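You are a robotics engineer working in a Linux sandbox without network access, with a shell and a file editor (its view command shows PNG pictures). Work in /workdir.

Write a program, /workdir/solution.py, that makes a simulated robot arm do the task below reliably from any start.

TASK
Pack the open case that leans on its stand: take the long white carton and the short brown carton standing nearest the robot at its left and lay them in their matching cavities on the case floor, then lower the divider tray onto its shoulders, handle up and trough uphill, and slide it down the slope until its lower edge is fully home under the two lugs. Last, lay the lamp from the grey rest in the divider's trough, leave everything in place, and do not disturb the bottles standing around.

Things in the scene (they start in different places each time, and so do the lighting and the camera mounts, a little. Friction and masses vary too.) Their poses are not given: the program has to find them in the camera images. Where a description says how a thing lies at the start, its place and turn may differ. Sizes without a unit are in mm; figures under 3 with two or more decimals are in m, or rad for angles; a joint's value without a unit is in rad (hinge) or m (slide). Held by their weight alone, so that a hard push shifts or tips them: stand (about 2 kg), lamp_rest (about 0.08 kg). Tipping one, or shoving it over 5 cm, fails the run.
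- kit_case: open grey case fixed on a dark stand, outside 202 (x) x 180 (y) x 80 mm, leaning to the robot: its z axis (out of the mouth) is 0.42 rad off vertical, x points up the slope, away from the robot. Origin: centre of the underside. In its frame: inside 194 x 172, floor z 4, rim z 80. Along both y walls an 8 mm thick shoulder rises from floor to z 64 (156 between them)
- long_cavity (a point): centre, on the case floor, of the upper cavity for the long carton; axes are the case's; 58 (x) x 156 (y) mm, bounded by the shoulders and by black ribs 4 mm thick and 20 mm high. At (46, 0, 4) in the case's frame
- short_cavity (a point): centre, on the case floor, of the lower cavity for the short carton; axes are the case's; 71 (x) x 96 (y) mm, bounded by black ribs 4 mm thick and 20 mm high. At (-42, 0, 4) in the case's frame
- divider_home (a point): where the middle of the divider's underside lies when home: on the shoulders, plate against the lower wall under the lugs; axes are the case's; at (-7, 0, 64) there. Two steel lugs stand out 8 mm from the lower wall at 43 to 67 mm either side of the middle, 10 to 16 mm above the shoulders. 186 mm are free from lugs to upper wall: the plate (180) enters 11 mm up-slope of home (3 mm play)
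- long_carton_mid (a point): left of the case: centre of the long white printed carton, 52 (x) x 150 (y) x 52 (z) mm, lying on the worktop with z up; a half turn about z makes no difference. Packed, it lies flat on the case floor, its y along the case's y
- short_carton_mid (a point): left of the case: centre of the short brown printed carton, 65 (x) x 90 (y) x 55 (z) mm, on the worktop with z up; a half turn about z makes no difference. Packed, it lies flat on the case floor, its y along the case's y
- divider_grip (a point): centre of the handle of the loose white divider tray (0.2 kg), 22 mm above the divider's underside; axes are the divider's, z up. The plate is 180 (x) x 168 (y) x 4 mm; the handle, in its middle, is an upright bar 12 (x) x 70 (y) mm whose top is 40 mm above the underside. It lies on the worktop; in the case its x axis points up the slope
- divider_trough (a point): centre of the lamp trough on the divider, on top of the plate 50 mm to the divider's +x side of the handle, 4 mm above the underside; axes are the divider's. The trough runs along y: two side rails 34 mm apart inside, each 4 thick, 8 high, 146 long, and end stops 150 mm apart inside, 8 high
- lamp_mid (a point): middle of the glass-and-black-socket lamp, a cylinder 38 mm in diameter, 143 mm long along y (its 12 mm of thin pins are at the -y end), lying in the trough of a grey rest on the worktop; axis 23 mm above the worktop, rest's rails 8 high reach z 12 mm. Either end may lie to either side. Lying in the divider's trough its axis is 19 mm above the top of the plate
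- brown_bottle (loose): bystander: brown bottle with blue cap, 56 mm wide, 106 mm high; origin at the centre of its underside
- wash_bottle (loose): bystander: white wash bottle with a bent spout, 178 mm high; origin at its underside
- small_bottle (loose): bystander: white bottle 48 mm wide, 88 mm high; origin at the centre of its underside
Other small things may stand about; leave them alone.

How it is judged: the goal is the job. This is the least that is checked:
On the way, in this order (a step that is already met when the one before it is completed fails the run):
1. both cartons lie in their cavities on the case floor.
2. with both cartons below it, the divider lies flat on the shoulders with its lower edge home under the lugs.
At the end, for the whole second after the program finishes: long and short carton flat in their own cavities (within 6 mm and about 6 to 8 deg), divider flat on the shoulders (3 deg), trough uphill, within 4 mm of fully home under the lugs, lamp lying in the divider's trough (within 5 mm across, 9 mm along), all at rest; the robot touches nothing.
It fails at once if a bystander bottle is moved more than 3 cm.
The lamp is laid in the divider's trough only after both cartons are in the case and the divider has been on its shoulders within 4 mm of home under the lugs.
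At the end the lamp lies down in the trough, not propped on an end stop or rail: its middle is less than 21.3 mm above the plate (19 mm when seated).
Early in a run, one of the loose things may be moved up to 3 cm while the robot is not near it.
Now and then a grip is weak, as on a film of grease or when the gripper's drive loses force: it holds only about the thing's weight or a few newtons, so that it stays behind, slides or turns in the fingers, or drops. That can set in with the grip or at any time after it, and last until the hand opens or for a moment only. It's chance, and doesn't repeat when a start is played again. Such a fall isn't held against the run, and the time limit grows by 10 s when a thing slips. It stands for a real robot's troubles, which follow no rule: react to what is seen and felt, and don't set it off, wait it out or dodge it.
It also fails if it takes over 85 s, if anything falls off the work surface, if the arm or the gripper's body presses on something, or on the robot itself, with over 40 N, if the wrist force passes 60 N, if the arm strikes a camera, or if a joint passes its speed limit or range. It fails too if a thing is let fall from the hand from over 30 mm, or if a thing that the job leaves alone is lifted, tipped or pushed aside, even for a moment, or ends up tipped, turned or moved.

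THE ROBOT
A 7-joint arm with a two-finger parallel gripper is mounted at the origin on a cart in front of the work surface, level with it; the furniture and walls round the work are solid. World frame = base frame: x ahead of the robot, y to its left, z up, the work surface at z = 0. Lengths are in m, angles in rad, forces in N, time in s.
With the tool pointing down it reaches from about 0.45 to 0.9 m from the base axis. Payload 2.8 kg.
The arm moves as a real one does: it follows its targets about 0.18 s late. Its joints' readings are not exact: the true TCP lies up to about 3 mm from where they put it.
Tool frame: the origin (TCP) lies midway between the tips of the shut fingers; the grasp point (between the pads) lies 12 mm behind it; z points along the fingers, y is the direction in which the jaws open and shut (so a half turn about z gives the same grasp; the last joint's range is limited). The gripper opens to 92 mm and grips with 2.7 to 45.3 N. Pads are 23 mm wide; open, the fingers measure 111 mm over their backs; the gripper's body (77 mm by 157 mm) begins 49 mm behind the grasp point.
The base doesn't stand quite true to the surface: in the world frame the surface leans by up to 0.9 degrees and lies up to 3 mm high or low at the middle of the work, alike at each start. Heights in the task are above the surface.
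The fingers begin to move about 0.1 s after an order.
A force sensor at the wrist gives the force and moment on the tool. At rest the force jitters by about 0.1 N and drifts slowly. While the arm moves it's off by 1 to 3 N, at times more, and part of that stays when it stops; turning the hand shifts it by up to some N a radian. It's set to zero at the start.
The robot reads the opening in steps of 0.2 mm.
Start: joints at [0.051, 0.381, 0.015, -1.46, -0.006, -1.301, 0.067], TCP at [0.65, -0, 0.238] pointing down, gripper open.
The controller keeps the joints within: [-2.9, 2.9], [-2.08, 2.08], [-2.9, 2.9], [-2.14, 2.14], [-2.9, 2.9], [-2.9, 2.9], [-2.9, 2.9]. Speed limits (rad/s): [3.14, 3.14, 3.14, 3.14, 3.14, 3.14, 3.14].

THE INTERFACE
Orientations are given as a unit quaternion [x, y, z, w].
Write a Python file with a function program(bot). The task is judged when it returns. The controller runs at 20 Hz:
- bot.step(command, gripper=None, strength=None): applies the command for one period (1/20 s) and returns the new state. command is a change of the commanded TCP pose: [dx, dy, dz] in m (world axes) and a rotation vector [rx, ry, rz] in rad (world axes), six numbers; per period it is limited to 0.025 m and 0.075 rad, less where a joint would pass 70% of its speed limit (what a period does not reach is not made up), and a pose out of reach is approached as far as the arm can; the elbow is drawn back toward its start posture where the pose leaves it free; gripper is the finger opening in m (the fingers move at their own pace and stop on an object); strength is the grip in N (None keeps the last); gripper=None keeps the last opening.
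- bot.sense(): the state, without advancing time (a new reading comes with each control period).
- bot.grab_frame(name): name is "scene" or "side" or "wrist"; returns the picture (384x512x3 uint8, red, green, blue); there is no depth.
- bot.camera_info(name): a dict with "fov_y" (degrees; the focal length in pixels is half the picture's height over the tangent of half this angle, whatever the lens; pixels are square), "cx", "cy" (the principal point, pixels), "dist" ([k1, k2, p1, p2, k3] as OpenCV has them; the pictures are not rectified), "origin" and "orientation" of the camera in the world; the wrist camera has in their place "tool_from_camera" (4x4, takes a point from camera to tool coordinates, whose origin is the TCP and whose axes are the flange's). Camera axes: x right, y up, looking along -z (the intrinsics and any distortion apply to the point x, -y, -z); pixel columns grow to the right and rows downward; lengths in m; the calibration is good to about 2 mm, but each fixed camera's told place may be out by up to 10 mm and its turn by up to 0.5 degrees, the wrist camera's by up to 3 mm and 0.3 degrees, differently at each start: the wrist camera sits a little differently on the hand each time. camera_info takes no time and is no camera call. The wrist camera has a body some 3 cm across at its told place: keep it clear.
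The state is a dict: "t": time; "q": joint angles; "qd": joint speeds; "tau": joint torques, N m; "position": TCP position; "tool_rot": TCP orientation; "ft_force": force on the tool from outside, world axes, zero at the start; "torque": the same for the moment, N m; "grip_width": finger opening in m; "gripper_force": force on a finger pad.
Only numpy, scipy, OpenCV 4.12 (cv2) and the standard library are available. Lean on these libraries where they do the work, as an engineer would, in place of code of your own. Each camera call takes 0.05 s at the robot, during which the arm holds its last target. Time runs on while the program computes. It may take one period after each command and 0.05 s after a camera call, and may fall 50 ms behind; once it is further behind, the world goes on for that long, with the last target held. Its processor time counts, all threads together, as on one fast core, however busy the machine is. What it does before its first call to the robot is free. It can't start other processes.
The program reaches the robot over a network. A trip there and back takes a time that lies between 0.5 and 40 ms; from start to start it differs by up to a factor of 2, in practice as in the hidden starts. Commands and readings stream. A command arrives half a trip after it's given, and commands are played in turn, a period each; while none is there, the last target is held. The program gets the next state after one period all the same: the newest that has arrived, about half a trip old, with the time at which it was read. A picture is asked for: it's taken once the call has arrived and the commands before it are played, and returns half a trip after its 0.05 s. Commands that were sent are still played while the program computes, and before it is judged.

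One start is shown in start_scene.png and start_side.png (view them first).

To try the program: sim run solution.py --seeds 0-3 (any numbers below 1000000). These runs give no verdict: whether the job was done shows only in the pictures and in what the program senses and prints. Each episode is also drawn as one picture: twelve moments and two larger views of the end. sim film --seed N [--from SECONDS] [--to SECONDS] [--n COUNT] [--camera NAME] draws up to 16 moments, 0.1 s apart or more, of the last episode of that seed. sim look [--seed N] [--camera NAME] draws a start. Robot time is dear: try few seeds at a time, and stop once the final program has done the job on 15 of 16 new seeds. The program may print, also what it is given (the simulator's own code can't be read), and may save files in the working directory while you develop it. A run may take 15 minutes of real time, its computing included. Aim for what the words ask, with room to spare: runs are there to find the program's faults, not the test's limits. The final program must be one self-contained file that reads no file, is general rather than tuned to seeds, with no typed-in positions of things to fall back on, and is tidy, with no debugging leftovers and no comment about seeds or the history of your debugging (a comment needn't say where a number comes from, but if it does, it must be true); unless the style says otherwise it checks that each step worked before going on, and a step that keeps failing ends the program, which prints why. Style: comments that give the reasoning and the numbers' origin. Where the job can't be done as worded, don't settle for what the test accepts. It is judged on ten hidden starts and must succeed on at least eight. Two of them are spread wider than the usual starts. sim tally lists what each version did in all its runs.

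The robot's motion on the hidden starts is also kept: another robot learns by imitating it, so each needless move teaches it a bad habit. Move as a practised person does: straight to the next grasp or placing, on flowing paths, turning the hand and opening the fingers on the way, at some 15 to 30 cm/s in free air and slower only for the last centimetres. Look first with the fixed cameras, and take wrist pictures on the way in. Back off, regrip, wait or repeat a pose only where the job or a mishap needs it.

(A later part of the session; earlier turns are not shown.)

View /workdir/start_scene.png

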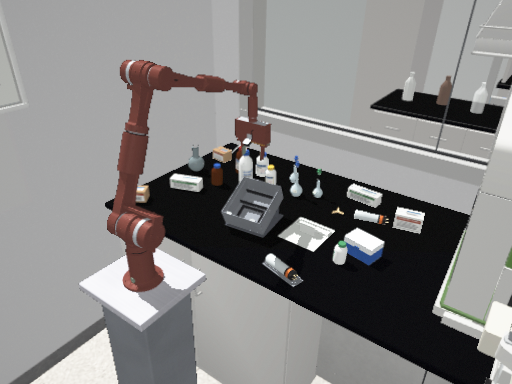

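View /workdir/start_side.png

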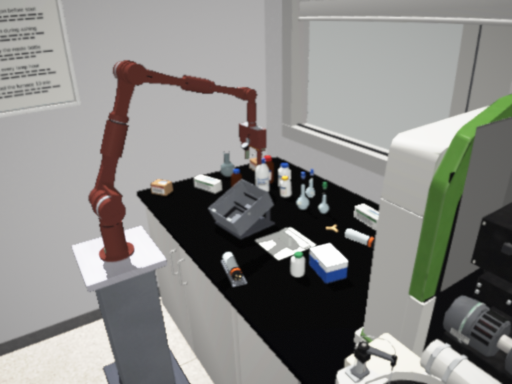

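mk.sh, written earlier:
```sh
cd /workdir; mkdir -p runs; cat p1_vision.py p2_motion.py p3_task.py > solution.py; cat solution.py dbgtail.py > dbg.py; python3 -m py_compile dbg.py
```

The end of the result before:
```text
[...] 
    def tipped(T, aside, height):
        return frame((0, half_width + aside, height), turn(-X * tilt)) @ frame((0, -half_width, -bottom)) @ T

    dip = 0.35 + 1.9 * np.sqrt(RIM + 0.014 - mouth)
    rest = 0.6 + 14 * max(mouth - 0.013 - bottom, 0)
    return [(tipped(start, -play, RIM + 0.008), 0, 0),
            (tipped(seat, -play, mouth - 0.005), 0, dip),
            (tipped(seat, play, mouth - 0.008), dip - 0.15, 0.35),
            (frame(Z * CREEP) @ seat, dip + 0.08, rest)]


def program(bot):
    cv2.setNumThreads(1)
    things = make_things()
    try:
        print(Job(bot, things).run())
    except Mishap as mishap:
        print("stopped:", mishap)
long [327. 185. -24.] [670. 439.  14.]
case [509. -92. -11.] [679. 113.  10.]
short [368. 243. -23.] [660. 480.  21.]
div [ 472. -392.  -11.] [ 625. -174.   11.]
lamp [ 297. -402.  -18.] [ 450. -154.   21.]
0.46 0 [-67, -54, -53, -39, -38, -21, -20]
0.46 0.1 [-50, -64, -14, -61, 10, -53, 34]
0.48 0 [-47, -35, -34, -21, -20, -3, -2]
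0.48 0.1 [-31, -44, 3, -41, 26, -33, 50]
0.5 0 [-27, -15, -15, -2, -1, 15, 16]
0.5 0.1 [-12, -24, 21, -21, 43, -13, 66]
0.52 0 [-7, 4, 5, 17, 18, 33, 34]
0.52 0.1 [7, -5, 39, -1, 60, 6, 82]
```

```bash
cd /workdir && python3 - <<'E'
def sub(f,a,b,n=1):
    s=open(f).read();assert s.count(a)==n,(f,a,s.count(a));open(f,'w').write(s.replace(a,b))
t='p3_task.py'
sub(t,'''    def in_the_way(self, but=None):
        """What may hide a part of what is looked for."""
        things = [(thing.shape, self.case @ T) for thing, T in self.packed.values() if thing is not but]
        return things + [(CASE, self.case)]
''','''    def contents(self):
        return [(thing.shape, self.case @ T) for thing, T in self.packed.values()]

    def in_the_way(self):
        """What may hide a part of what is looked for, as (shape, pose)."""
        return self.contents() + [(CASE, self.case)]
''')
sub(t,'self.in_the_way()[:-1]','self.contents()')
sub(t,'def spot(','def locate(');sub(t,'self.spot(','self.locate(',3)
sub(t,'''    def gaps(self, coords):
''','''    def gaps(self, coords):
        """The room round the hand and its load at each of these coordinates."""
''')
sub(t,'''            # Against the case an outline is less sure than print that has not moved (unmoved, it
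            # correlates by 0.86 or more), and the lamp's glass cannot be told from the white divider.''','''            # Against the case an outline is less sure than print that has not moved (a firmly held
            # carton's correlated by 0.86 or more), and the lamp's glass is lost on the white divider.''')
sub(t,'grid([0], span(0.45, 0.075))','grid([0], span(0.6, 0.075))')
sub(t,'''            if abs(thing.in_hand[0, 2]) > (0.6 if thing is self.divider else 0.33):
''','''            if abs(thing.in_hand[0, 2]) > (0.66 if thing is self.divider else 0.36):  # beyond any lean
''')
sub(t,'''    def fetch(self, thing):
''','''    def fetch(self, thing):
        """Find it, go to it and grip it."""
''')
sub(t,'''    def take_pose(self, thing, match, view):
''','''    def take_pose(self, thing, match, view):
        """Adopt a match, made to lie level unless the thing is astray in the case."""
''')
sub(t,'''    def seek_in_case(self, thing):
        arm''','''    def seek_in_case(self, thing):
        """Look into the case for it; it may turn out to lie right after all."""
        arm''')
sub(t,'''        lies = inv(self.case) @ thing.pose
        on_shoulders''','''        lies = inv(self.case) @ thing.pose  # one that lies flat but short of home needs only the slide
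        on_shoulders''')
E
sh mk.sh
cat > t10.py <<'E'
exec(open('t5.py').read().split('_f=fit')[0])
for k in range(8,27):
    L=pickle.load(open(f'runs/{k}.pkl','rb'));v=mk(L['views'][0])
    s=''
    for n,z in (('short',(.75,1.2,.1,.7)),('long',(.75,1.2,.1,.7)),('lamp',(.6,1.0,-.8,-.2))):
        m=find_on_worktop(v,N[n],z,[]);s+=' %s %s %.2f'%(n,None if m.pose is None else m.pose[:2,3]*1e3,m.agree)
    print(k,s)
E
python3 t10.py
```

```text
8  short [920.9 416.7] 0.78 long [1041.1  304.8] 0.65 lamp [ 841.5 -496.8] 0.78
9  short [955.9 451. ] 0.94 long [911.1  91.4] 0.75 lamp None 0.00
10  short [924.9 411.9] 0.96 long [875.3 241.3] 0.72 lamp None 0.00
11  short [902.7 407.4] 1.00 long [835.5 227.2] 0.73 lamp [ 818.  -507.2] 0.68
12  short [955.9 451. ] 0.94 long [911.1  91.4] 0.75 lamp None 0.00
13  short [951.9 423.5] 1.00 long [977.2 161.5] 0.68 lamp None 0.00
14  short [924.9 411.9] 0.96 long [875.3 241.3] 0.72 lamp None 0.00
15  short [955.3 445.7] 0.95 long [973.5 206. ] 0.71 lamp None 0.00
16  short [957.5 422.5] 0.98 long [962.4 267. ] 0.64 lamp [ 853.9 -505. ] 0.35
17  short [988.4 467.6] 0.82 long [930.7  94.7] 0.79 lamp [ 864.5 -484.3] 0.42
18  short [957.5 422.5] 0.98 long [962.4 267. ] 0.64 lamp [ 853.9 -505. ] 0.35
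19  short [988.4 467.6] 0.82 long [930.7  94.7] 0.79 lamp [ 864.5 -484.3] 0.42
20  short [916.4 408.1] 0.87 long [1039.5  265.9] 0.65 lamp None 0.00
21  short [949.3 433.3] 0.99 long [897.8 278.6] 0.79 lamp [ 843.3 -495.5] 0.31
22  short [949.3 433.3] 0.99 long [897.8 278.6] 0.79 lamp [ 843.3 -495.5] 0.31
23  short [932.1 429.9] 0.83 long [879.2 228.3] 0.71 lamp None 0.00
24  short [937.8 411.9] 0.99 long [959.9 154.7] 0.90 lamp [ 813.2 -530.9] 0.28
25  short [940.  403.4] 1.00 long [949.6 139.8] 0.80 lamp None 0.00
26  short [908.5 401.9] 0.99 long [1053.1  380.6] 0.73 lamp [ 832.1 -504.9] 0.79
```

```bash
cd /workdir && python3 - <<'E'
def sub(f,a,b,n=1):
    s=open(f).read();assert s.count(a)==n,(f,a,s.count(a));open(f,'w').write(s.replace(a,b))
t='p3_task.py'
sub(t,'''        """The cartons lie left of the case, the rest right of it. The spare carton and lamp
        further back are out of these bounds."""
        y = self.case[1, 3]
        return (0.26, 0.73, y + 0.05, 0.54) if thing in self.cartons else (0.26, 0.72, -0.55, y - 0.04)
''','''        """Where to look (x from, x to, y from, y to): for cartons left of the case, else right of it."""
        y = self.case[1, 3]
        return (NEAR, FAR, y + 0.1, WIDE) if thing in self.cartons else (NEAR, FAR, -WIDE, y - 0.04)
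''')
sub(t,'(max(x - 0.25, 0.26), min(x + 0.2, 0.73), max(y - 0.25, -0.55), min(y + 0.25, 0.54))','(max(x - 0.25, NEAR), min(x + 0.2, FAR), max(y - 0.25, -WIDE), min(y + 0.25, WIDE))')
sub(t,'TRIES = 4\n','NEAR, FAR, WIDE = 0.26, 0.74, 0.57  # bounds of the search; the spare carton and lamp lie further back\nTRIES = 4\n')
E
sh mk.sh; (cat dbg.py; cat <<'E'
_r=reach_to_spare
def reach_to_spare(h): return _r(h)-(.045 if h[2,3]>.075 and abs(h[1,3])<.14 else 0)
E
) > dC.py; sim run dC.py --seeds 31; python3 an.py 27
```

View /workdir/pics/a.png

```text
seed 31: ran (38.71 s)
  peaks (forces smoothed over 0.04 s; joint_speed as a share of its limit): {'wrist_N': 11.26, 'joint_speed': 0.39}
  printed:
    packed
    run 27
seed 31 drawn, picture: /workdir/pics/film_49_31.png
1 run
1 0.1 
3 2.1  | long w [634.4 242.2  31.7] [-9.6  0.6 -0.4] a1.00 s1.00
4 2.5  | long w [632.7 243.6  31.6] [-9.8  0.5 -0.3] a1.00 s1.00
5 4.7  | long hand [0.7 2.7 1.8] [ 0.   0.7 -0.2] a1.00 s0.39
6 5.9  | case w [511.6 -80.5  59. ] [ -1.  -23.4  -0.2] a0.73 s0.34
7 6.6  | case w [512.1 -79.2  59.2] [ -1.1 -23.4  -0.2] a0.95 s0.53
8 9.9  | case w [512.3 -79.8  60.4] [ -1.3 -23.3  -0.1] a0.86 s0.55 | long incase [42.8  1.3 31.2] [-0.1 -0.2  0.1] a1.00 s0.77
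9 12.0  | short w [420.1 343.7  33.3] [10.5  0.4 -0.2] a1.00 s1.00
10 12.4  | short w [418.8 342.9  33. ] [10.3  0.5 -0. ] a1.00 s1.00
11 14.6  | short hand [-0.1  2.8  4.3] [ 0.1  0.8 -0.2] a1.00 s0.52
12 16.5  | case w [512.1 -80.2  60.4] [ -1.5 -23.4  -0.2] a0.69 s0.29
13 17.1  | case w [512.9 -80.   60.8] [ -1.3 -23.4  -0.3] a0.82 s0.38
14 20.1  | case w [513.7 -80.8  60.5] [ -1.3 -23.5  -0.3] a0.98 s0.38 | short incase [-45.3   0.9  30.5] [-0.1 -0.2  0.2] a1.00 s0.53
15 21.8  | div w [ 484.5 -336.5    9.3] [-5.6  0.6 -0.3] a0.99 s0.52
16 22.1  | div w [ 484.5 -337.2    9.4] [-5.5  0.6 -0.3] a0.99 s0.64
17 24.3  | div hand [-16.4   2.9  11.2] [  0.3 -30.6  -0.2] a0.98 s0.57
18 25.3  | case w [513.8 -82.5  61.7] [ -1.4 -23.5  -0.3] a0.97 s0.37
19 25.9  | case w [512.5 -82.7  61.7] [ -1.5 -23.5  -0.3] a0.93 s0.09
20 29.6  | case w [512.1 -83.3  62.4] [ -1.5 -23.5  -0.3] a0.99 s0.33 | div incase [-7.   2.1 63.2] [-0.  -0.1  0. ] a1.00 s0.54
21 31.0  | lamp w [ 332.8 -353.2   32.9] [-3.7  0.6 -0.3] a0.93 s0.67
22 31.4  | lamp w [ 332.5 -352.6   34.8] [-4.   0.6 -0.4] a0.89 s1.00
23 33.9  | lamp hand [-1.1  2.5 -6.6] [ 0.2 -0.2 -0.2] a0.97 s0.26
24 34.7  | case w [514.4 -80.7  60.4] [ -1.3 -23.6  -0.3] a0.95 s0.43
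25 35.1  | case w [513.8 -80.1  60.1] [ -1.4 -23.6  -0.3] a0.97 s0.36
26 37.2  | case w [513.6 -79.8  60.6] [ -1.4 -23.6  -0.2] a0.99 s0.33 | lamp incase [40.8 -0.2 88.3] [-0.4 -0.  -0.1] a0.84 s1.00
3.7333 press None [109.4 323.2 -74.9]
9.0417 press [-5.9  1.2  8.4] [47.1  0.5 32. ]
13.6417 press None [-103.6  420.4   20.8]
19.3 press [-4.   0.2  6. ] [-37.3  -0.1  37.6]
23.3583 press None [ -32.6 -248.8  -22. ]
27.7667 press [-1.9  0.2  4.1] [ 4.   1.2 63.9]
28.8667 press [4.7 0.1 1. ] [-7.1  1.3 66.8]
32.6667 press None [-172.6 -273.4   34.7]
36.375 press [-2.   0.3  3.5] [42.4 -1.1 88.1]
```

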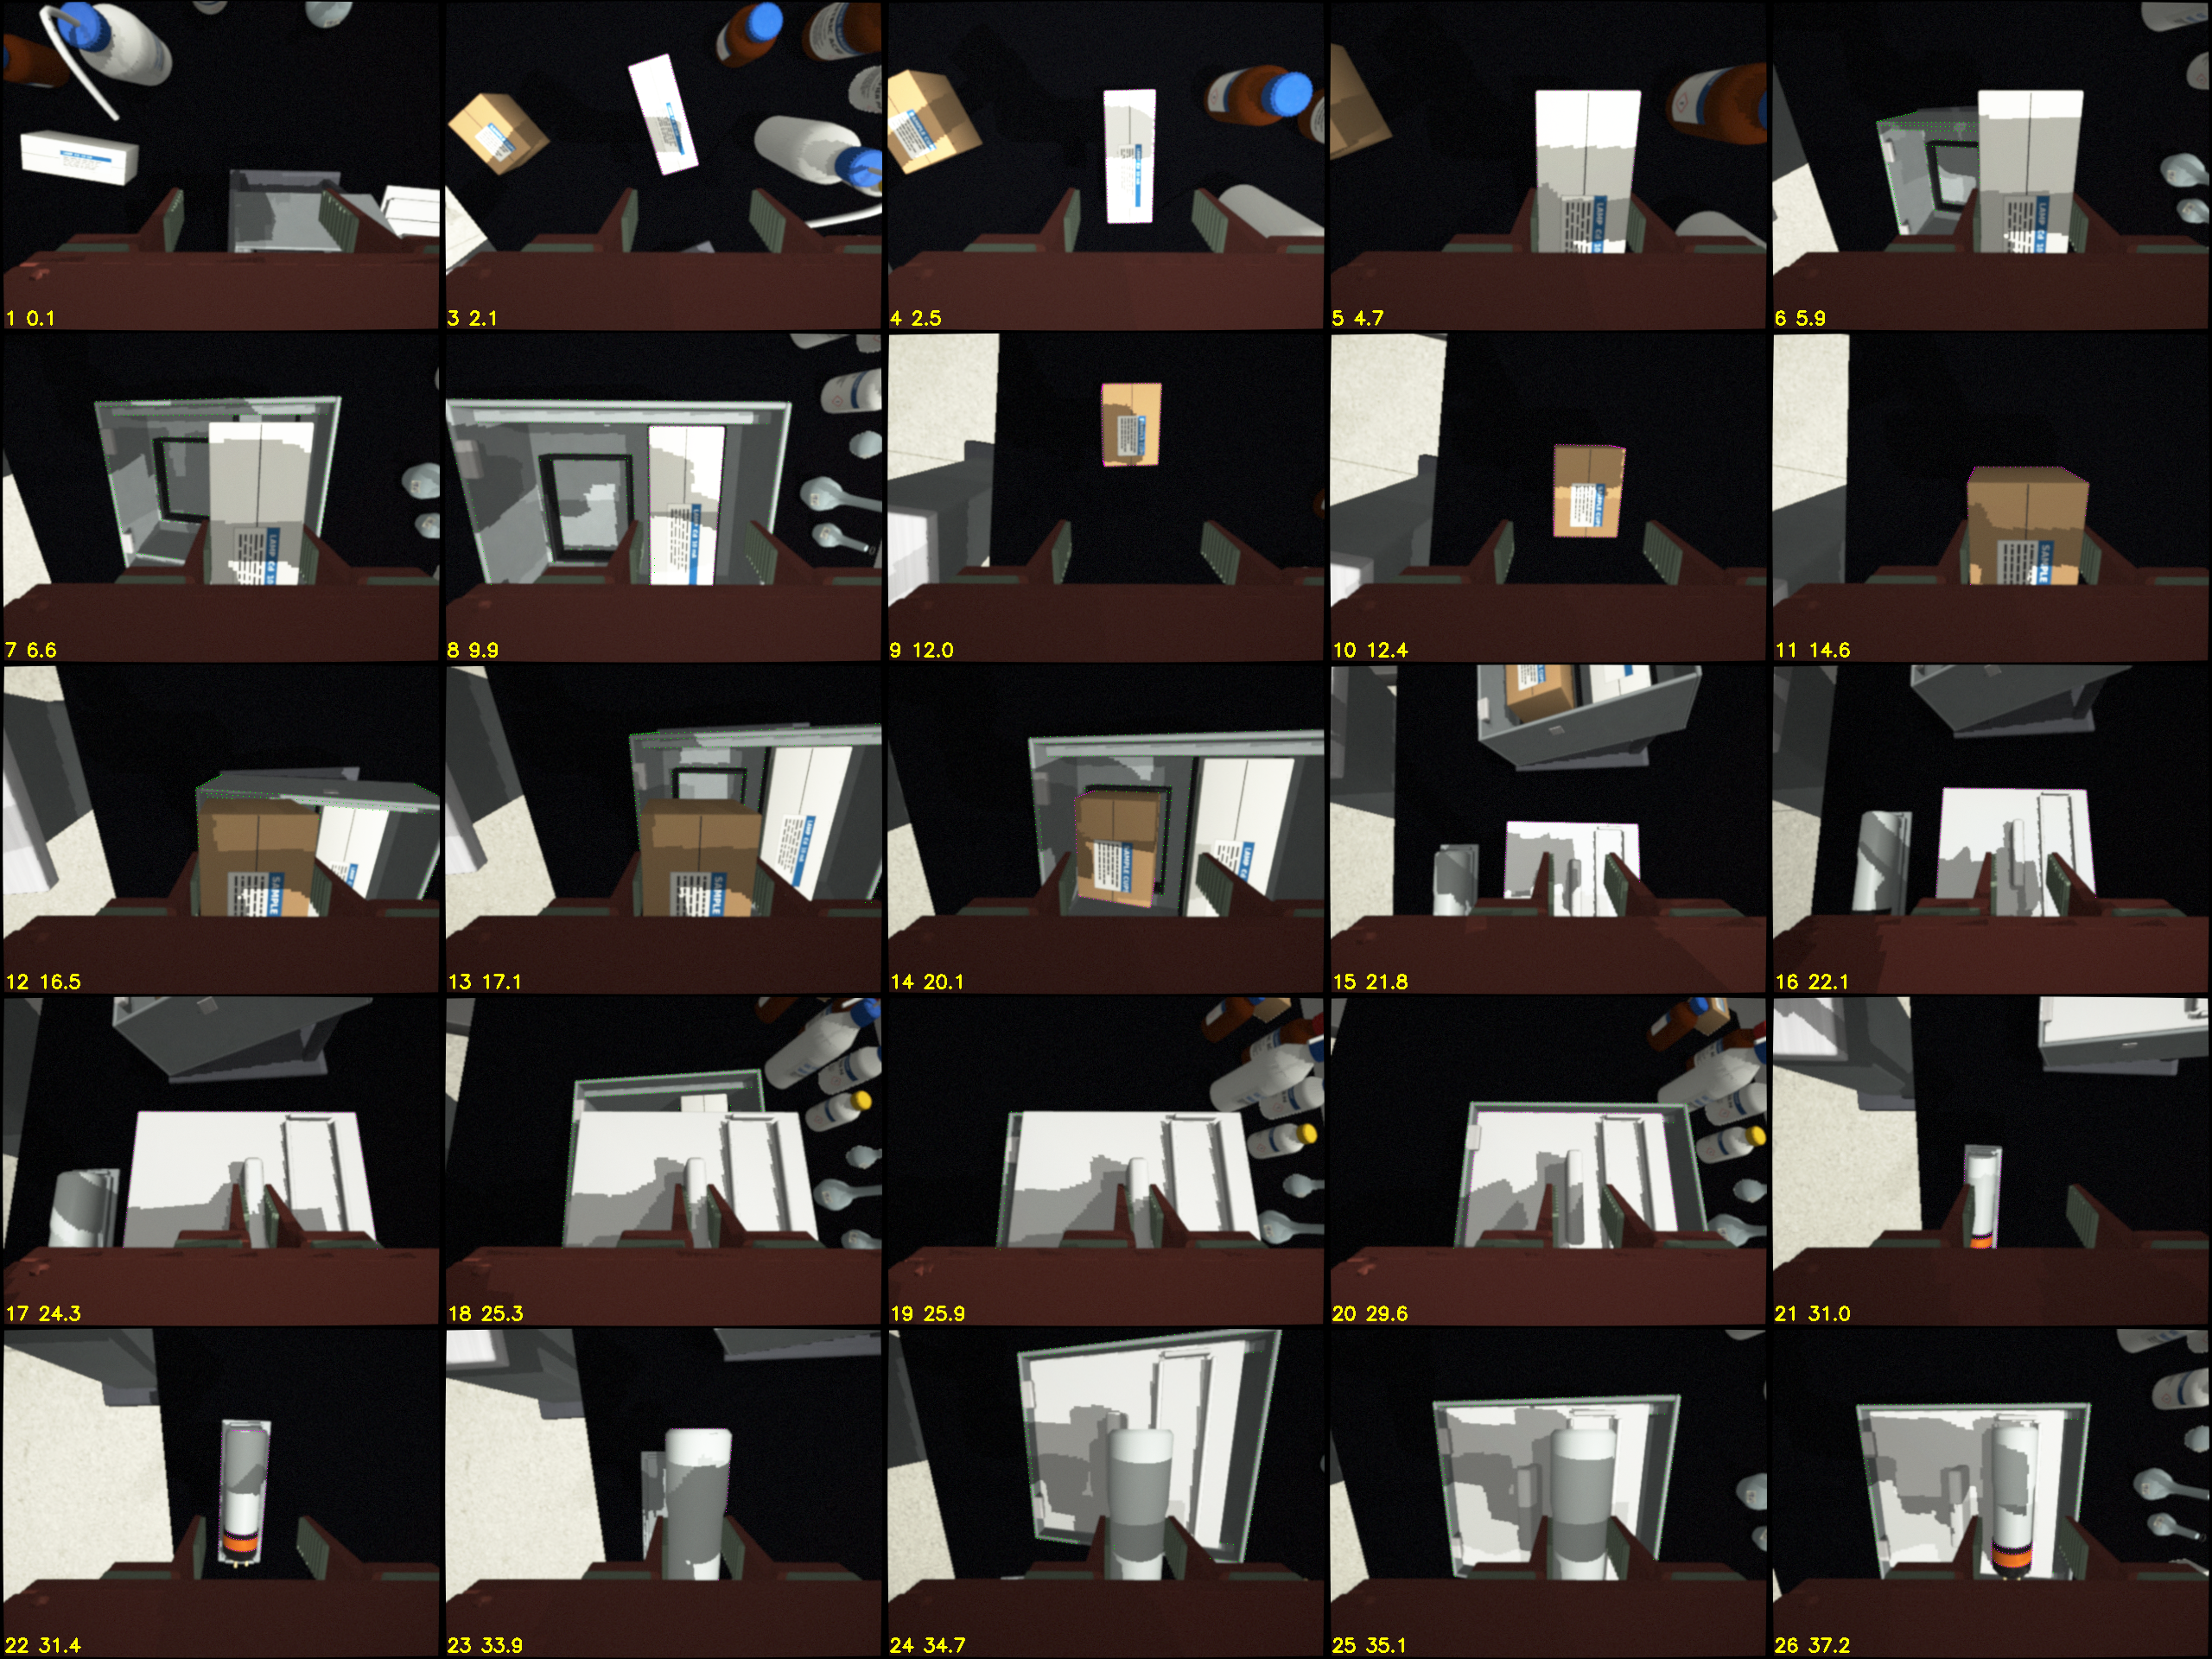

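```bash
cd /workdir && python3 - <<'E'
def sub(f,a,b,n=1):
    s=open(f).read();assert s.count(a)==n,(f,a,s.count(a));open(f,'w').write(s.replace(a,b))
t='p3_task.py'
sub(t,'''            # Its slim outline says little of its depth, and the grey rest below would mislead.''','''            # Its slim outline says little of its depth, and the grey rest or case behind would mislead.''')
sub(t,'''            view.blank(apply(thing.spot, LampShape.REST), margin=6)
            match = fit(view, thing.shape, T, loose * (1, 1, 0.1, 0.2, 0.1, 0.2), reaches=(8, 5, 3), axes=axes)
''','''            view.blank(apply(thing.spot, LampShape.REST), margin=6)
            view.blank(apply(self.case, CASE.corners), margin=3)
            match = fit(view, thing.shape, T, loose * (1, 1, 0.1, 0.2, 0.1, 0.2), reaches=(8, 5, 3), axes=axes)
            if match.seen < 0.1:  # too little is left to go by: it stays as it was gripped
                return np.zeros(6)
''')
E
sh mk.sh; python3 - <<'E'
exec(open('t5.py').read().split('_f=fit')[0])
for k in range(11,28):
    L=pickle.load(open(f'runs/{k}.pkl','rb'))
    for i,v in enumerate(L['views']):
        fs=[f for f in L['fits'] if f[0]==i and f[1]=='lamp']
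        if fs and v[3] is not None and abs(v[4]-.036)<.003:
            J.case=[f for f in L['fits'] if f[0]<i and f[1]=='case' and f[3]>.6][-1][2]
            th=N['lamp'];th.spot=[f for f in L['fits'] if f[0]<i and f[1]=='lamp'][-1][2];th.in_hand=inv(v[3])@fs[0][6];view=mk(v)
            r=J.measure_in_hand(view,th,True);print(k,i,None if r is None else r[:3]*1e3,difference(inv(v[3])@fs[0][2],inv(v[3])@fs[0][6])[:3]*1e3,round(view.edge_points(th.shape,view.tool@th.in_hand)[3].mean(),2))
E
sim run solution.py --seeds 100-103
```

```text
11 31 [-0.   0.7 -0.2] [0.1 1.2 0.4] 0.26
12 23 [ 0.6  0.5 -0.2] [ 0.6  0.5 -0.2] 0.27
13 23 [-0.5  0.2 -0.1] [-0.5  0.2 -0.1] 0.27
14 26 [-0.4 -0.1  0. ] [-0.4 -0.1  0. ] 0.29
15 35 [-0.2  0.3 -0.1] [-0.2  0.3 -0.1] 0.25
18 35 [ 0.5  0.4 -0.1] [ 0.5  0.4 -0.1] 0.26
20 24 [-1.9  0.1 -0. ] [-1.9  0.1 -0. ] 0.21
20 32 [ 1.1 -0.5  0.1] [ 1.1 -0.5  0.1] 0.26
21 27 None [-0.4 -0.1  0. ] 0.39
22 27 None [-0.5 -0.4  0. ] 0.41
22 32 [ 0.8  0.  -0.3] [ 0.8  0.  -0.3] 0.41
23 23 [ 0.2  0.1 -0. ] [ 0.2  0.1 -0. ] 0.25
24 23 [-0.   0.1 -0. ] [-0.   0.1 -0. ] 0.27
25 23 [-0.7  0.2 -0.1] [-0.7  0.2 -0.1] 0.27
26 23 [ 1.4  0.4 -0.1] [ 1.4  0.4 -0.1] 0.28
27 23 [ 0.2 -0.4  0.1] [ 0.2 -0.4  0.1] 0.26
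seed 100: ran (40.32 s)
  peaks (forces smoothed over 0.04 s; joint_speed as a share of its limit): {'wrist_N': 20.47, 'joint_speed': 0.5}
  printed:
    packed
seed 101: ran (38.18 s)
  peaks (forces smoothed over 0.04 s; joint_speed as a share of its limit): {'wrist_N': 15.23, 'joint_speed': 0.6}
  printed:
    packed
seed 102: ran (39.01 s)
  peaks (forces smoothed over 0.04 s; joint_speed as a share of its limit): {'wrist_N': 17.53, 'joint_speed': 0.57}
  printed:
    packed
seed 103: ran (38.59 s)
  peaks (forces smoothed over 0.04 s; joint_speed as a share of its limit): {'wrist_N': 12.32, 'joint_speed': 0.26}
  printed:
    packed
seed 100 drawn, picture: /workdir/pics/film_53_100.png
seed 101 drawn, picture: /workdir/pics/film_53_101.png
seed 102 drawn, picture: /workdir/pics/film_53_102.png
seed 103 drawn, picture: /workdir/pics/film_53_103.png
4 run
```

```bash
cd /workdir && sim run solution.py --seeds 104-107; cat > ends.py <<'E'
import cv2,sys,glob,numpy as np,os
o=[]
for s in sys.argv[1:]:
    f=max(glob.glob(f'pics/film_*_{s}.png'),key=os.path.getmtime);im=cv2.imread(f)[675:]
    im=np.hstack([im[:,:600],cv2.resize(im[130:330,780:1030],(562,450),interpolation=cv2.INTER_CUBIC)]);cv2.putText(im,s,(10,440),0,1,(0,255,255),2);o.append(im)
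cv2.imwrite('pics/b.png',np.vstack([np.hstack(o[i:i+2]) for i in range(0,len(o),2)]))
E
python3 ends.py 100 101 102 103 104 105 106 107
```

View /workdir/pics/b.png

```text
seed 104: ran (39.84 s)
  peaks (forces smoothed over 0.04 s; joint_speed as a share of its limit): {'wrist_N': 13.03, 'joint_speed': 0.3}
  printed:
    packed
seed 105: ran (40.16 s)
  peaks (forces smoothed over 0.04 s; joint_speed as a share of its limit): {'wrist_N': 13.81, 'joint_speed': 0.46}
  printed:
    35.9 s: the lamp caught 4 mm above its seat
    packed
seed 106: ran (38.25 s)
  peaks (forces smoothed over 0.04 s; joint_speed as a share of its limit): {'wrist_N': 17.78, 'joint_speed': 0.57}
  printed:
    packed
seed 107: ran (36.28 s)
  peaks (forces smoothed over 0.04 s; joint_speed as a share of its limit): {'wrist_N': 18.08, 'joint_speed': 0.65}
  printed:
    packed
seed 104 drawn, picture: /workdir/pics/film_57_104.png
seed 105 drawn, picture: /workdir/pics/film_57_105.png
seed 106 drawn, picture: /workdir/pics/film_57_106.png
seed 107 drawn, picture: /workdir/pics/film_57_107.png
4 run
```

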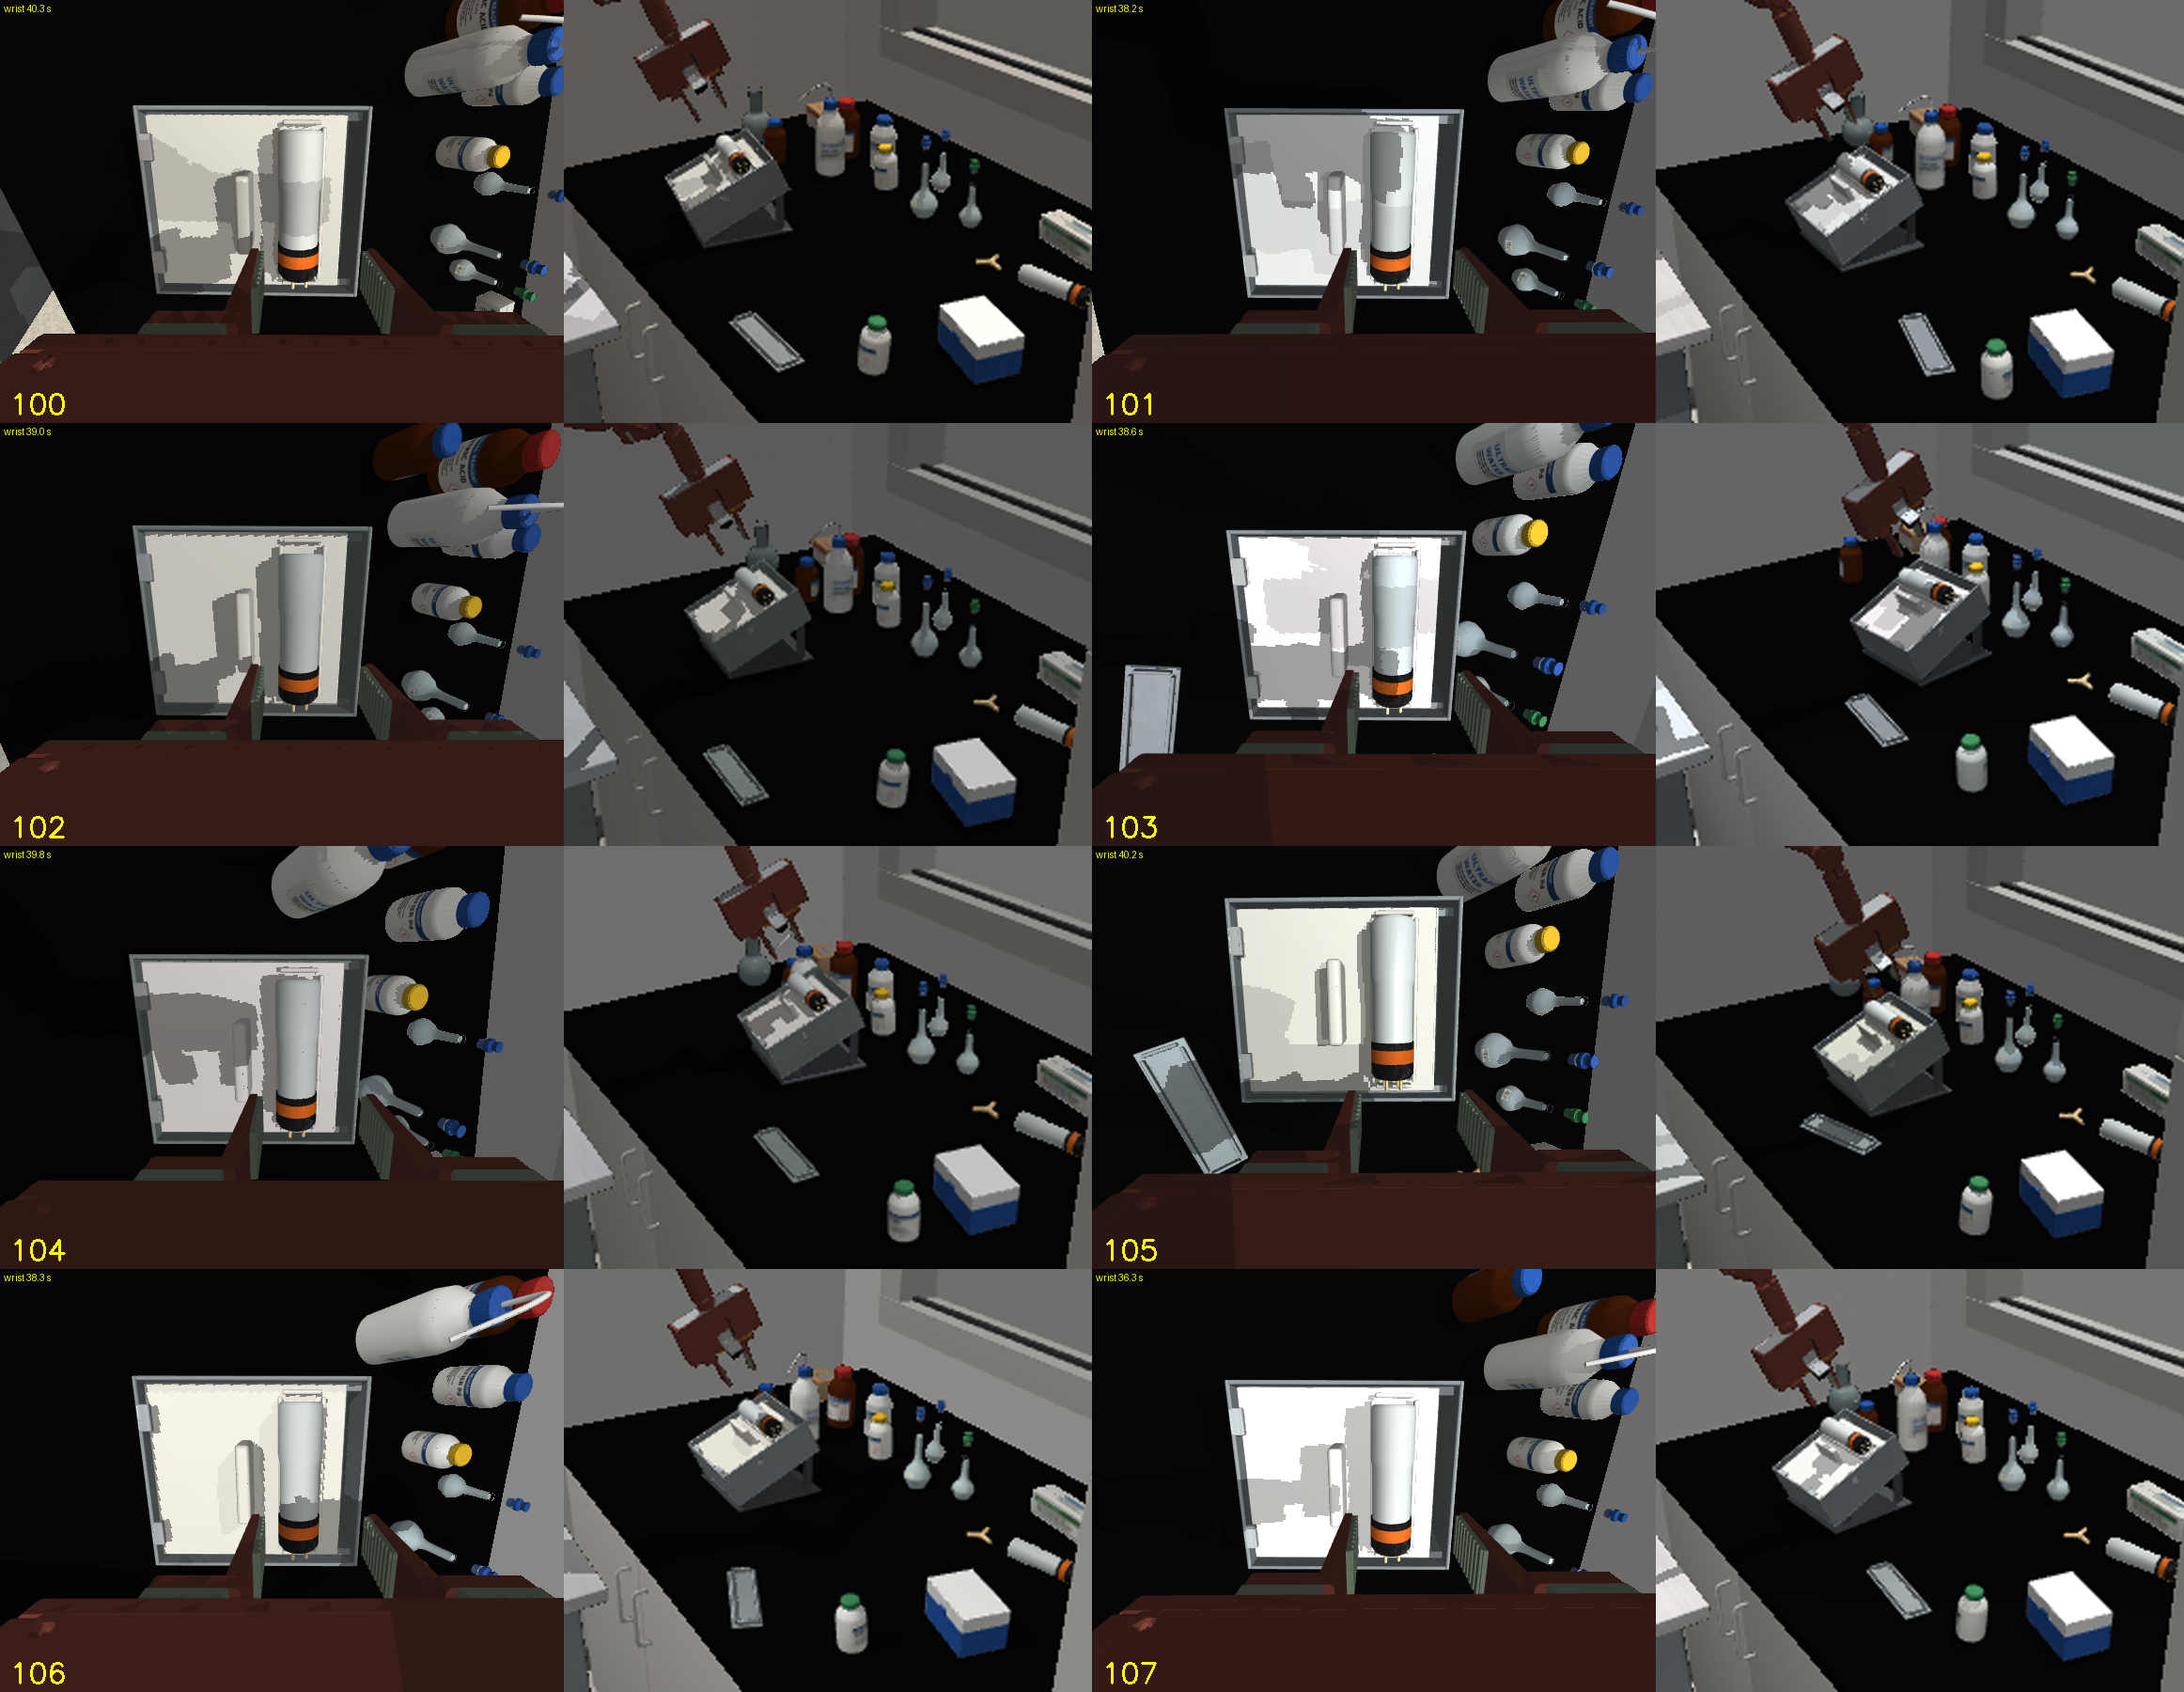

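```bash
cd /workdir && cat > t11.py <<'E'
exec(open('t5.py').read().split('_f=fit')[0])
seen=set()
for k in range(3,28):
    L=pickle.load(open(f'runs/{k}.pkl','rb'));P=[]
    for v in L['views']:
        if v[1]!='wrist':continue
        V=mk(v);r,g,b=np.moveaxis(V.rgb,-1,0);m=((g>60)&(r<.55*g)&(b<.8*g)&(V.free>0)).astype('u1')
        for c in cv2.findContours(m,cv2.RETR_EXTERNAL,cv2.CHAIN_APPROX_NONE)[0]:
            ce,sz,_=cv2.minAreaRect(c)
            if min(sz)>18 and max(sz)<1.6*min(sz):
                p=V.on_plane(np.array(ce),.085)
                if p[1]<-.3 and p[0]<.75:P.append(p[:2])
    if not P:continue
    p=np.median(P,0);S=[s for s in L['steps']]
    T=np.array([tool_pose(s[0]) for s in S]);w=np.einsum('nij,pj->npi',T[:,:3,:3],hand_points(.062))+T[:,None,:3,3]
    q=np.stack([np.hypot(*(w[...,:2]-p).transpose(2,0,1))-.024,w[...,2]-.096],-1);d=np.linalg.norm(np.maximum(q,0),axis=-1).min()
    la=[f[2] for f in L['fits'] if f[1]=='lamp' and f[3]>.85][0]
    print(k,p*1e3,len(P),'lamp',la[:2,3]*1e3,'gap %.0f'%(d*1e3))
for i in range(12):
    d=pickle.load(open(f'd/start{i}.pkl','rb'));V=View(*d['scene']);r,g,b=np.moveaxis(V.rgb,-1,0);m=((g>60)&(r<.6*g)&(b<.85*g)).astype('u1')
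    n,_,st,ce=cv2.connectedComponentsWithStats(m)
    print(i,[(V.on_plane(c,.085)[:2]*1e3).round().tolist() for c,s in zip(ce[1:],st[1:]) if 10<s[4]<200 and .2<V.on_plane(c,.085)[0]<.7 and V.on_plane(c,.085)[1]>-.7],find_on_worktop(V,make_things()[3],(.26,.74,-.57,-.1),[]).pose[:2,3]*1e3)
E
python3 t11.py
```

```text
0 [] [ 394.  -227.3]
1 [[518.0, -476.0]] [ 375.5 -339.9]
2 [[462.0, -543.0]] [ 395.  -184.5]
3 [[491.0, -530.0]] [ 349.4 -258.6]
4 [[441.0, -491.0]] [ 361.2 -227.6]
5 [[480.0, -470.0]] [ 441.1 -282.8]
6 [[460.0, -489.0]] [ 350.5 -335.1]
7 [[460.0, -631.0]] [ 373.5 -302.7]
8 [[465.0, -522.0]] [ 427.  -349.8]
9 [[472.0, -485.0]] [ 349.1 -229. ]
10 [[500.0, -497.0]] [ 394.7 -266.1]
11 [[459.0, -518.0]] [ 387.7 -229.5]
```

```bash
cd /workdir && sim run solution.py --seeds 108-111 | grep -v drawn; sim run solution.py --seeds 112-115 | grep -v drawn; python3 ends.py 108 109 110 111 112 113 114 115; sim tally | tail -14
```

View /workdir/pics/b.png

```text
seed 108: ran (39.45 s)
  peaks (forces smoothed over 0.04 s; joint_speed as a share of its limit): {'wrist_N': 16.67, 'joint_speed': 0.53}
  printed:
    packed
seed 109: ran (36.65 s)
  peaks (forces smoothed over 0.04 s; joint_speed as a share of its limit): {'wrist_N': 17.26, 'joint_speed': 0.46}
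  printed:
    packed
seed 110: ran (40.0 s)
  peaks (forces smoothed over 0.04 s; joint_speed as a share of its limit): {'wrist_N': 16.41, 'joint_speed': 0.32}
  printed:
    packed
seed 111: ran (41.33 s)
  peaks (forces smoothed over 0.04 s; joint_speed as a share of its limit): {'wrist_N': 10.2, 'joint_speed': 0.26}
  printed:
    packed
4 run
seed 112: ran (44.33 s)
  peaks (forces smoothed over 0.04 s; joint_speed as a share of its limit): {'wrist_N': 13.39, 'joint_speed': 0.34}
  printed:
    packed
seed 113: ran (40.95 s)
  peaks (forces smoothed over 0.04 s; joint_speed as a share of its limit): {'wrist_N': 13.09, 'joint_speed': 0.68}
  printed:
    packed
seed 114: ran (38.45 s)
  peaks (forces smoothed over 0.04 s; joint_speed as a share of its limit): {'wrist_N': 10.16, 'joint_speed': 0.25}
  printed:
    packed
seed 115: ran (39.16 s)
  peaks (forces smoothed over 0.04 s; joint_speed as a share of its limit): {'wrist_N': 12.04, 'joint_speed': 0.47}
  printed:
    packed
4 run
versions 1-12: 32 runs
version 13, dbg.py: 4 runs, on seeds 6-9; peak wrist force 19 N, highest fall 4 mm, largest shift of a thing to be left alone 0 mm
version 14, dA.py: 1 runs, on seeds 20; peak wrist force 21 N, highest fall 31 mm, largest shift of a thing to be left alone 0 mm
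version 15, dB.py: 1 runs, on seeds 21; peak wrist force 2 N, highest fall 34 mm, largest shift of a thing to be left alone 0 mm
version 16, dA.py: 1 runs, on seeds 20; peak wrist force 16 N, highest fall 30 mm, largest shift of a thing to be left alone 0 mm
version 17, dB.py: 1 runs, on seeds 21; peak wrist force 9 N, highest fall 85 mm, largest shift of a thing to be left alone 0 mm
version 18, dA.py: 1 runs, on seeds 22; peak wrist force 17 N, highest fall 1 mm, largest shift of a thing to be left alone 0 mm
version 19, dB.py: 1 runs, on seeds 23; peak wrist force 38 N, highest fall 82 mm, largest shift of a thing to be left alone 21 mm
version 20, dB.py: 1 runs, on seeds 23; peak wrist force 61 N, highest fall 82 mm, largest shift of a thing to be left alone 25 mm
version 21, dB.py: 1 runs, on seeds 23; peak wrist force 15 N, highest fall 82 mm, largest shift of a thing to be left alone 26 mm
version 22, dbg.py: 4 runs, on seeds 30-33; peak wrist force 18 N, highest fall 1 mm, largest shift of a thing to be left alone 2 mm
version 23, dC.py: 1 runs, on seeds 31; peak wrist force 11 N, highest fall 0 mm, largest shift of a thing to be left alone 1 mm
version 24, solution.py as it stands: 16 runs, on seeds 100-115; peak wrist force 20 N, highest fall 1 mm, largest shift of a thing to be left alone 3 mm
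```

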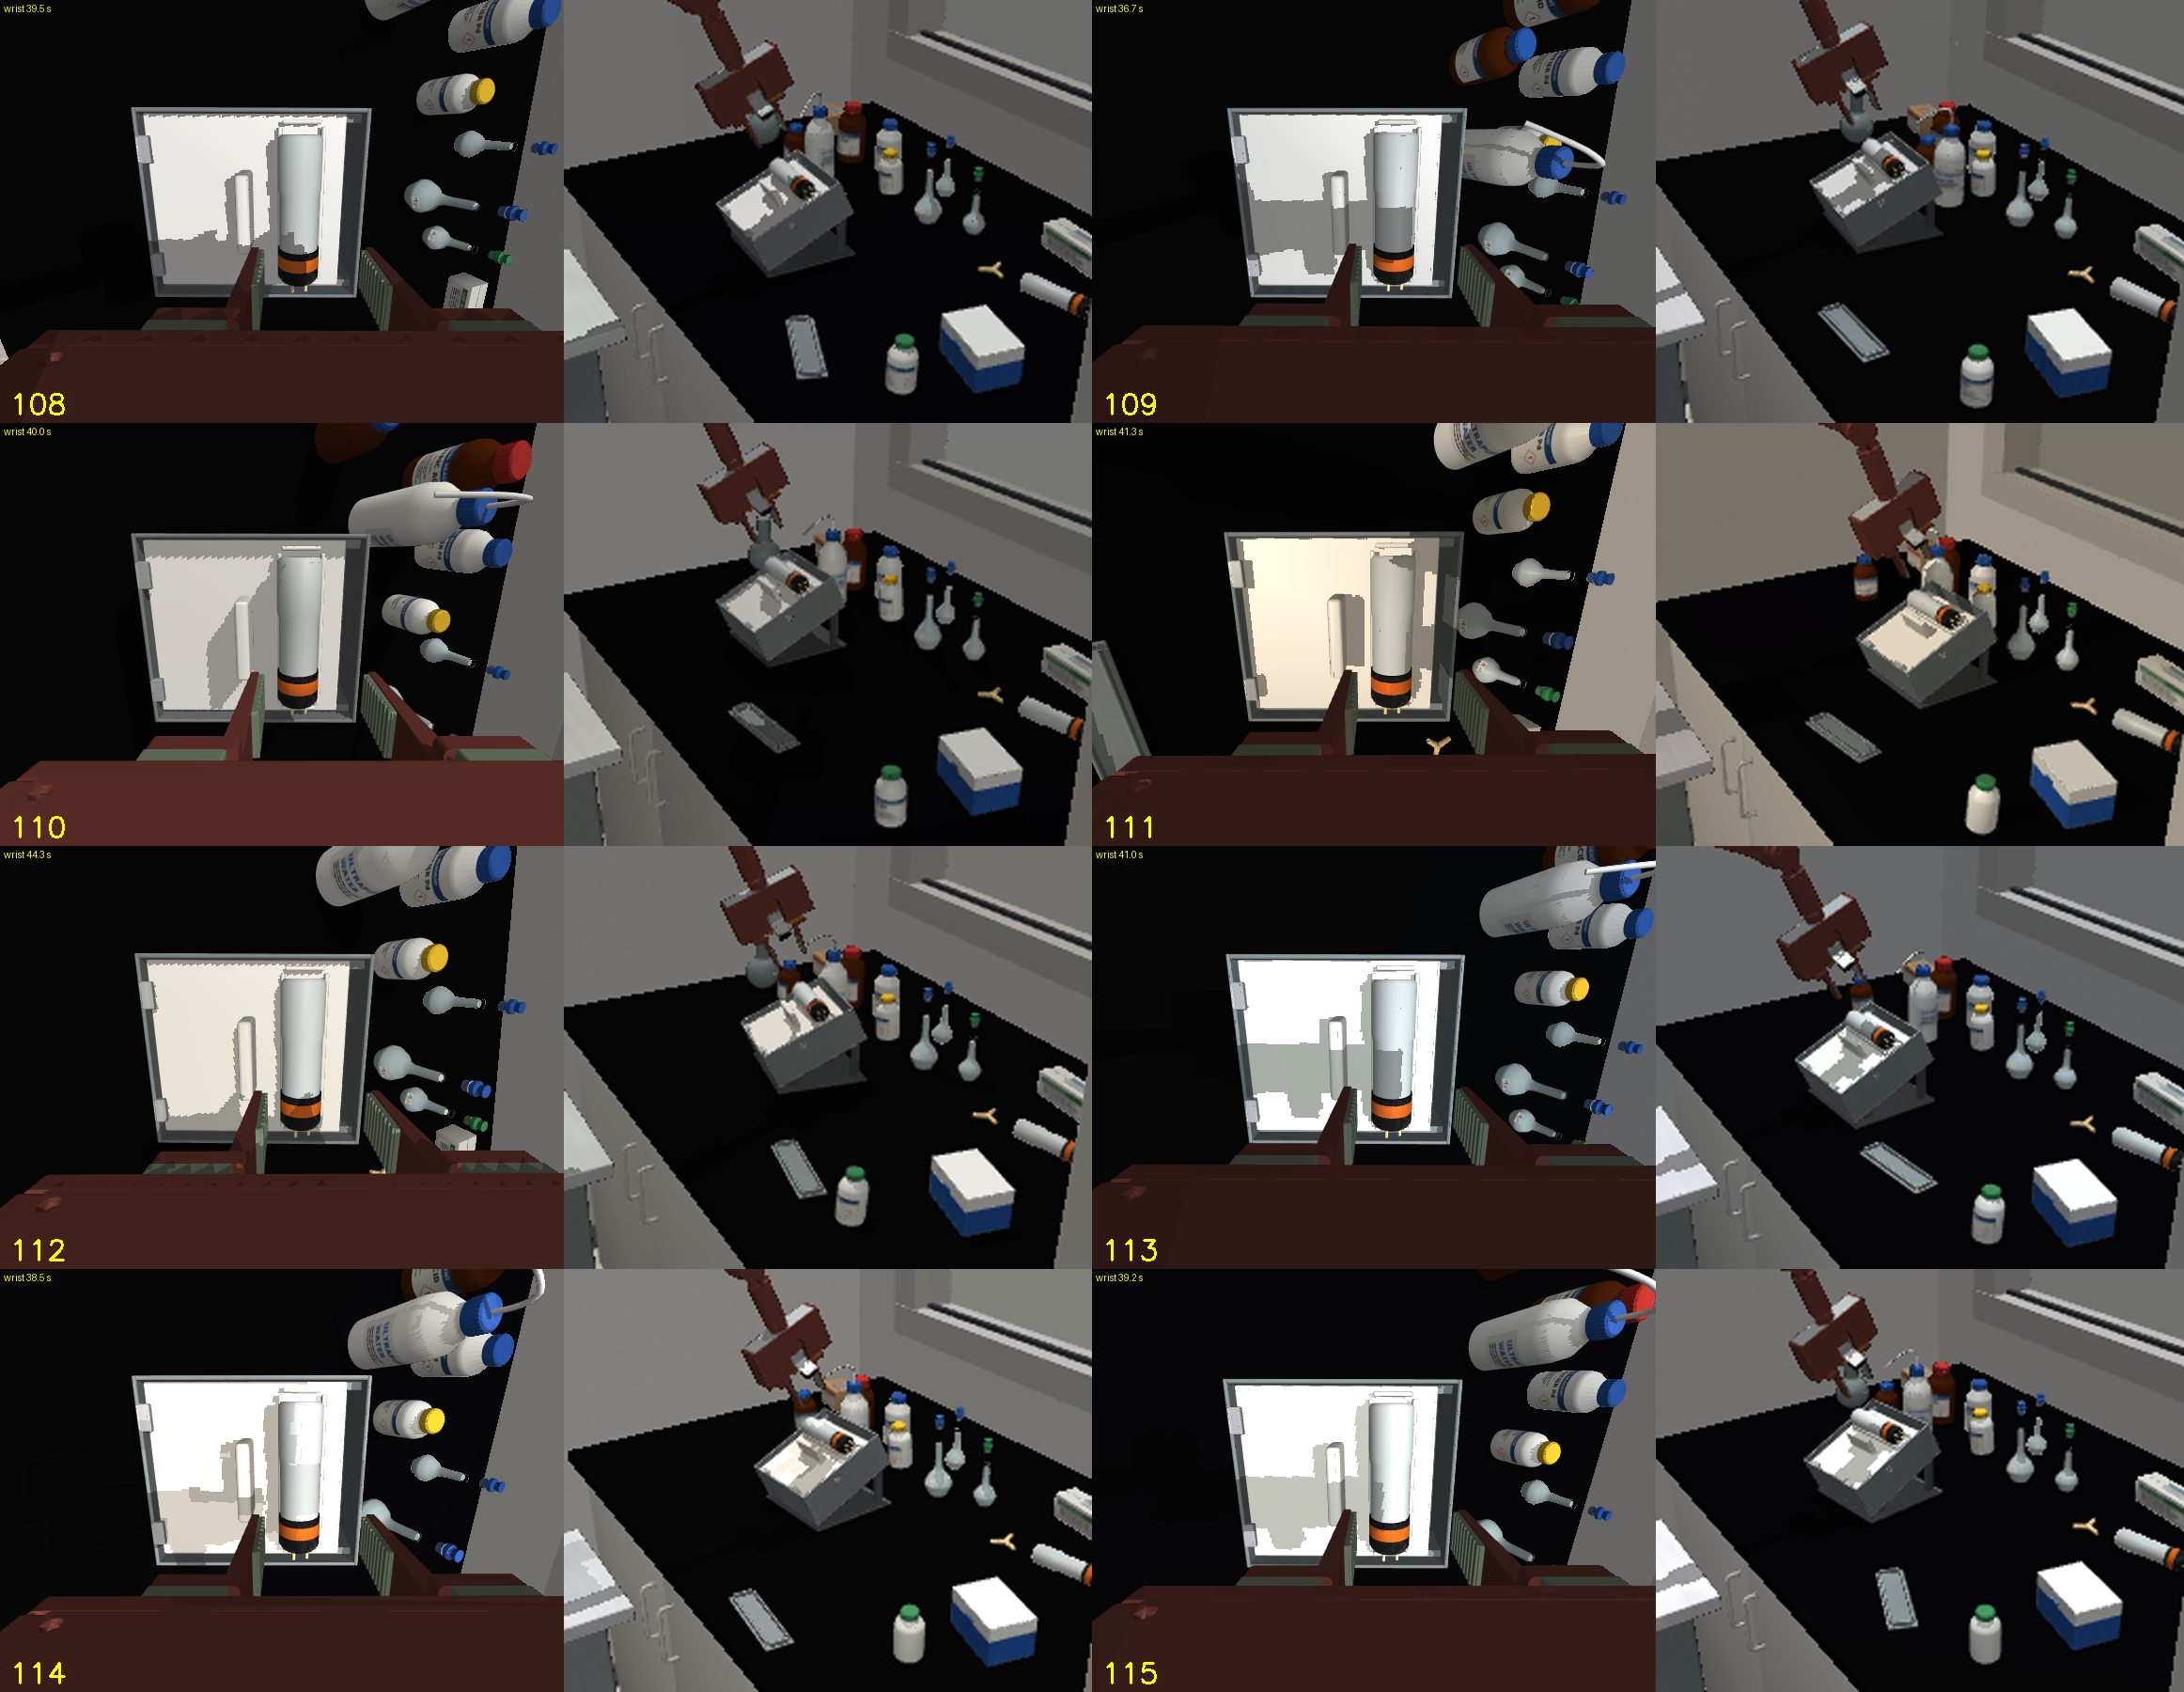

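```bash
cd /workdir && grep -nE "seed|debug|open\(|pickle|TODO|^import|^from" solution.py; wc -l solution.py; python3 - <<'E'
import ast,re
s=open('solution.py').read()
names=[n.name for n in ast.walk(ast.parse(s)) if isinstance(n,(ast.FunctionDef,ast.ClassDef))]+re.findall(r'^([A-Z_]+) =',s,re.M)
print('unused:',[n for n in names if len(re.findall(r'\b'+n+r'\b',s))<2])
E
sim tally | tail -1
```

```text
7:from the camera blends in without a stop. Every seating is ended by touch.
10:import time
11:from dataclasses import dataclass
12:from itertools import product
14:import cv2
15:import numpy as np
16:from scipy.spatial.transform import Rotation as Rot
1546 solution.py
unused: ['program']
version 24, solution.py as it stands: 16 runs, on seeds 100-115; peak wrist force 20 N, highest fall 1 mm, largest shift of a thing to be left alone 3 mm
```

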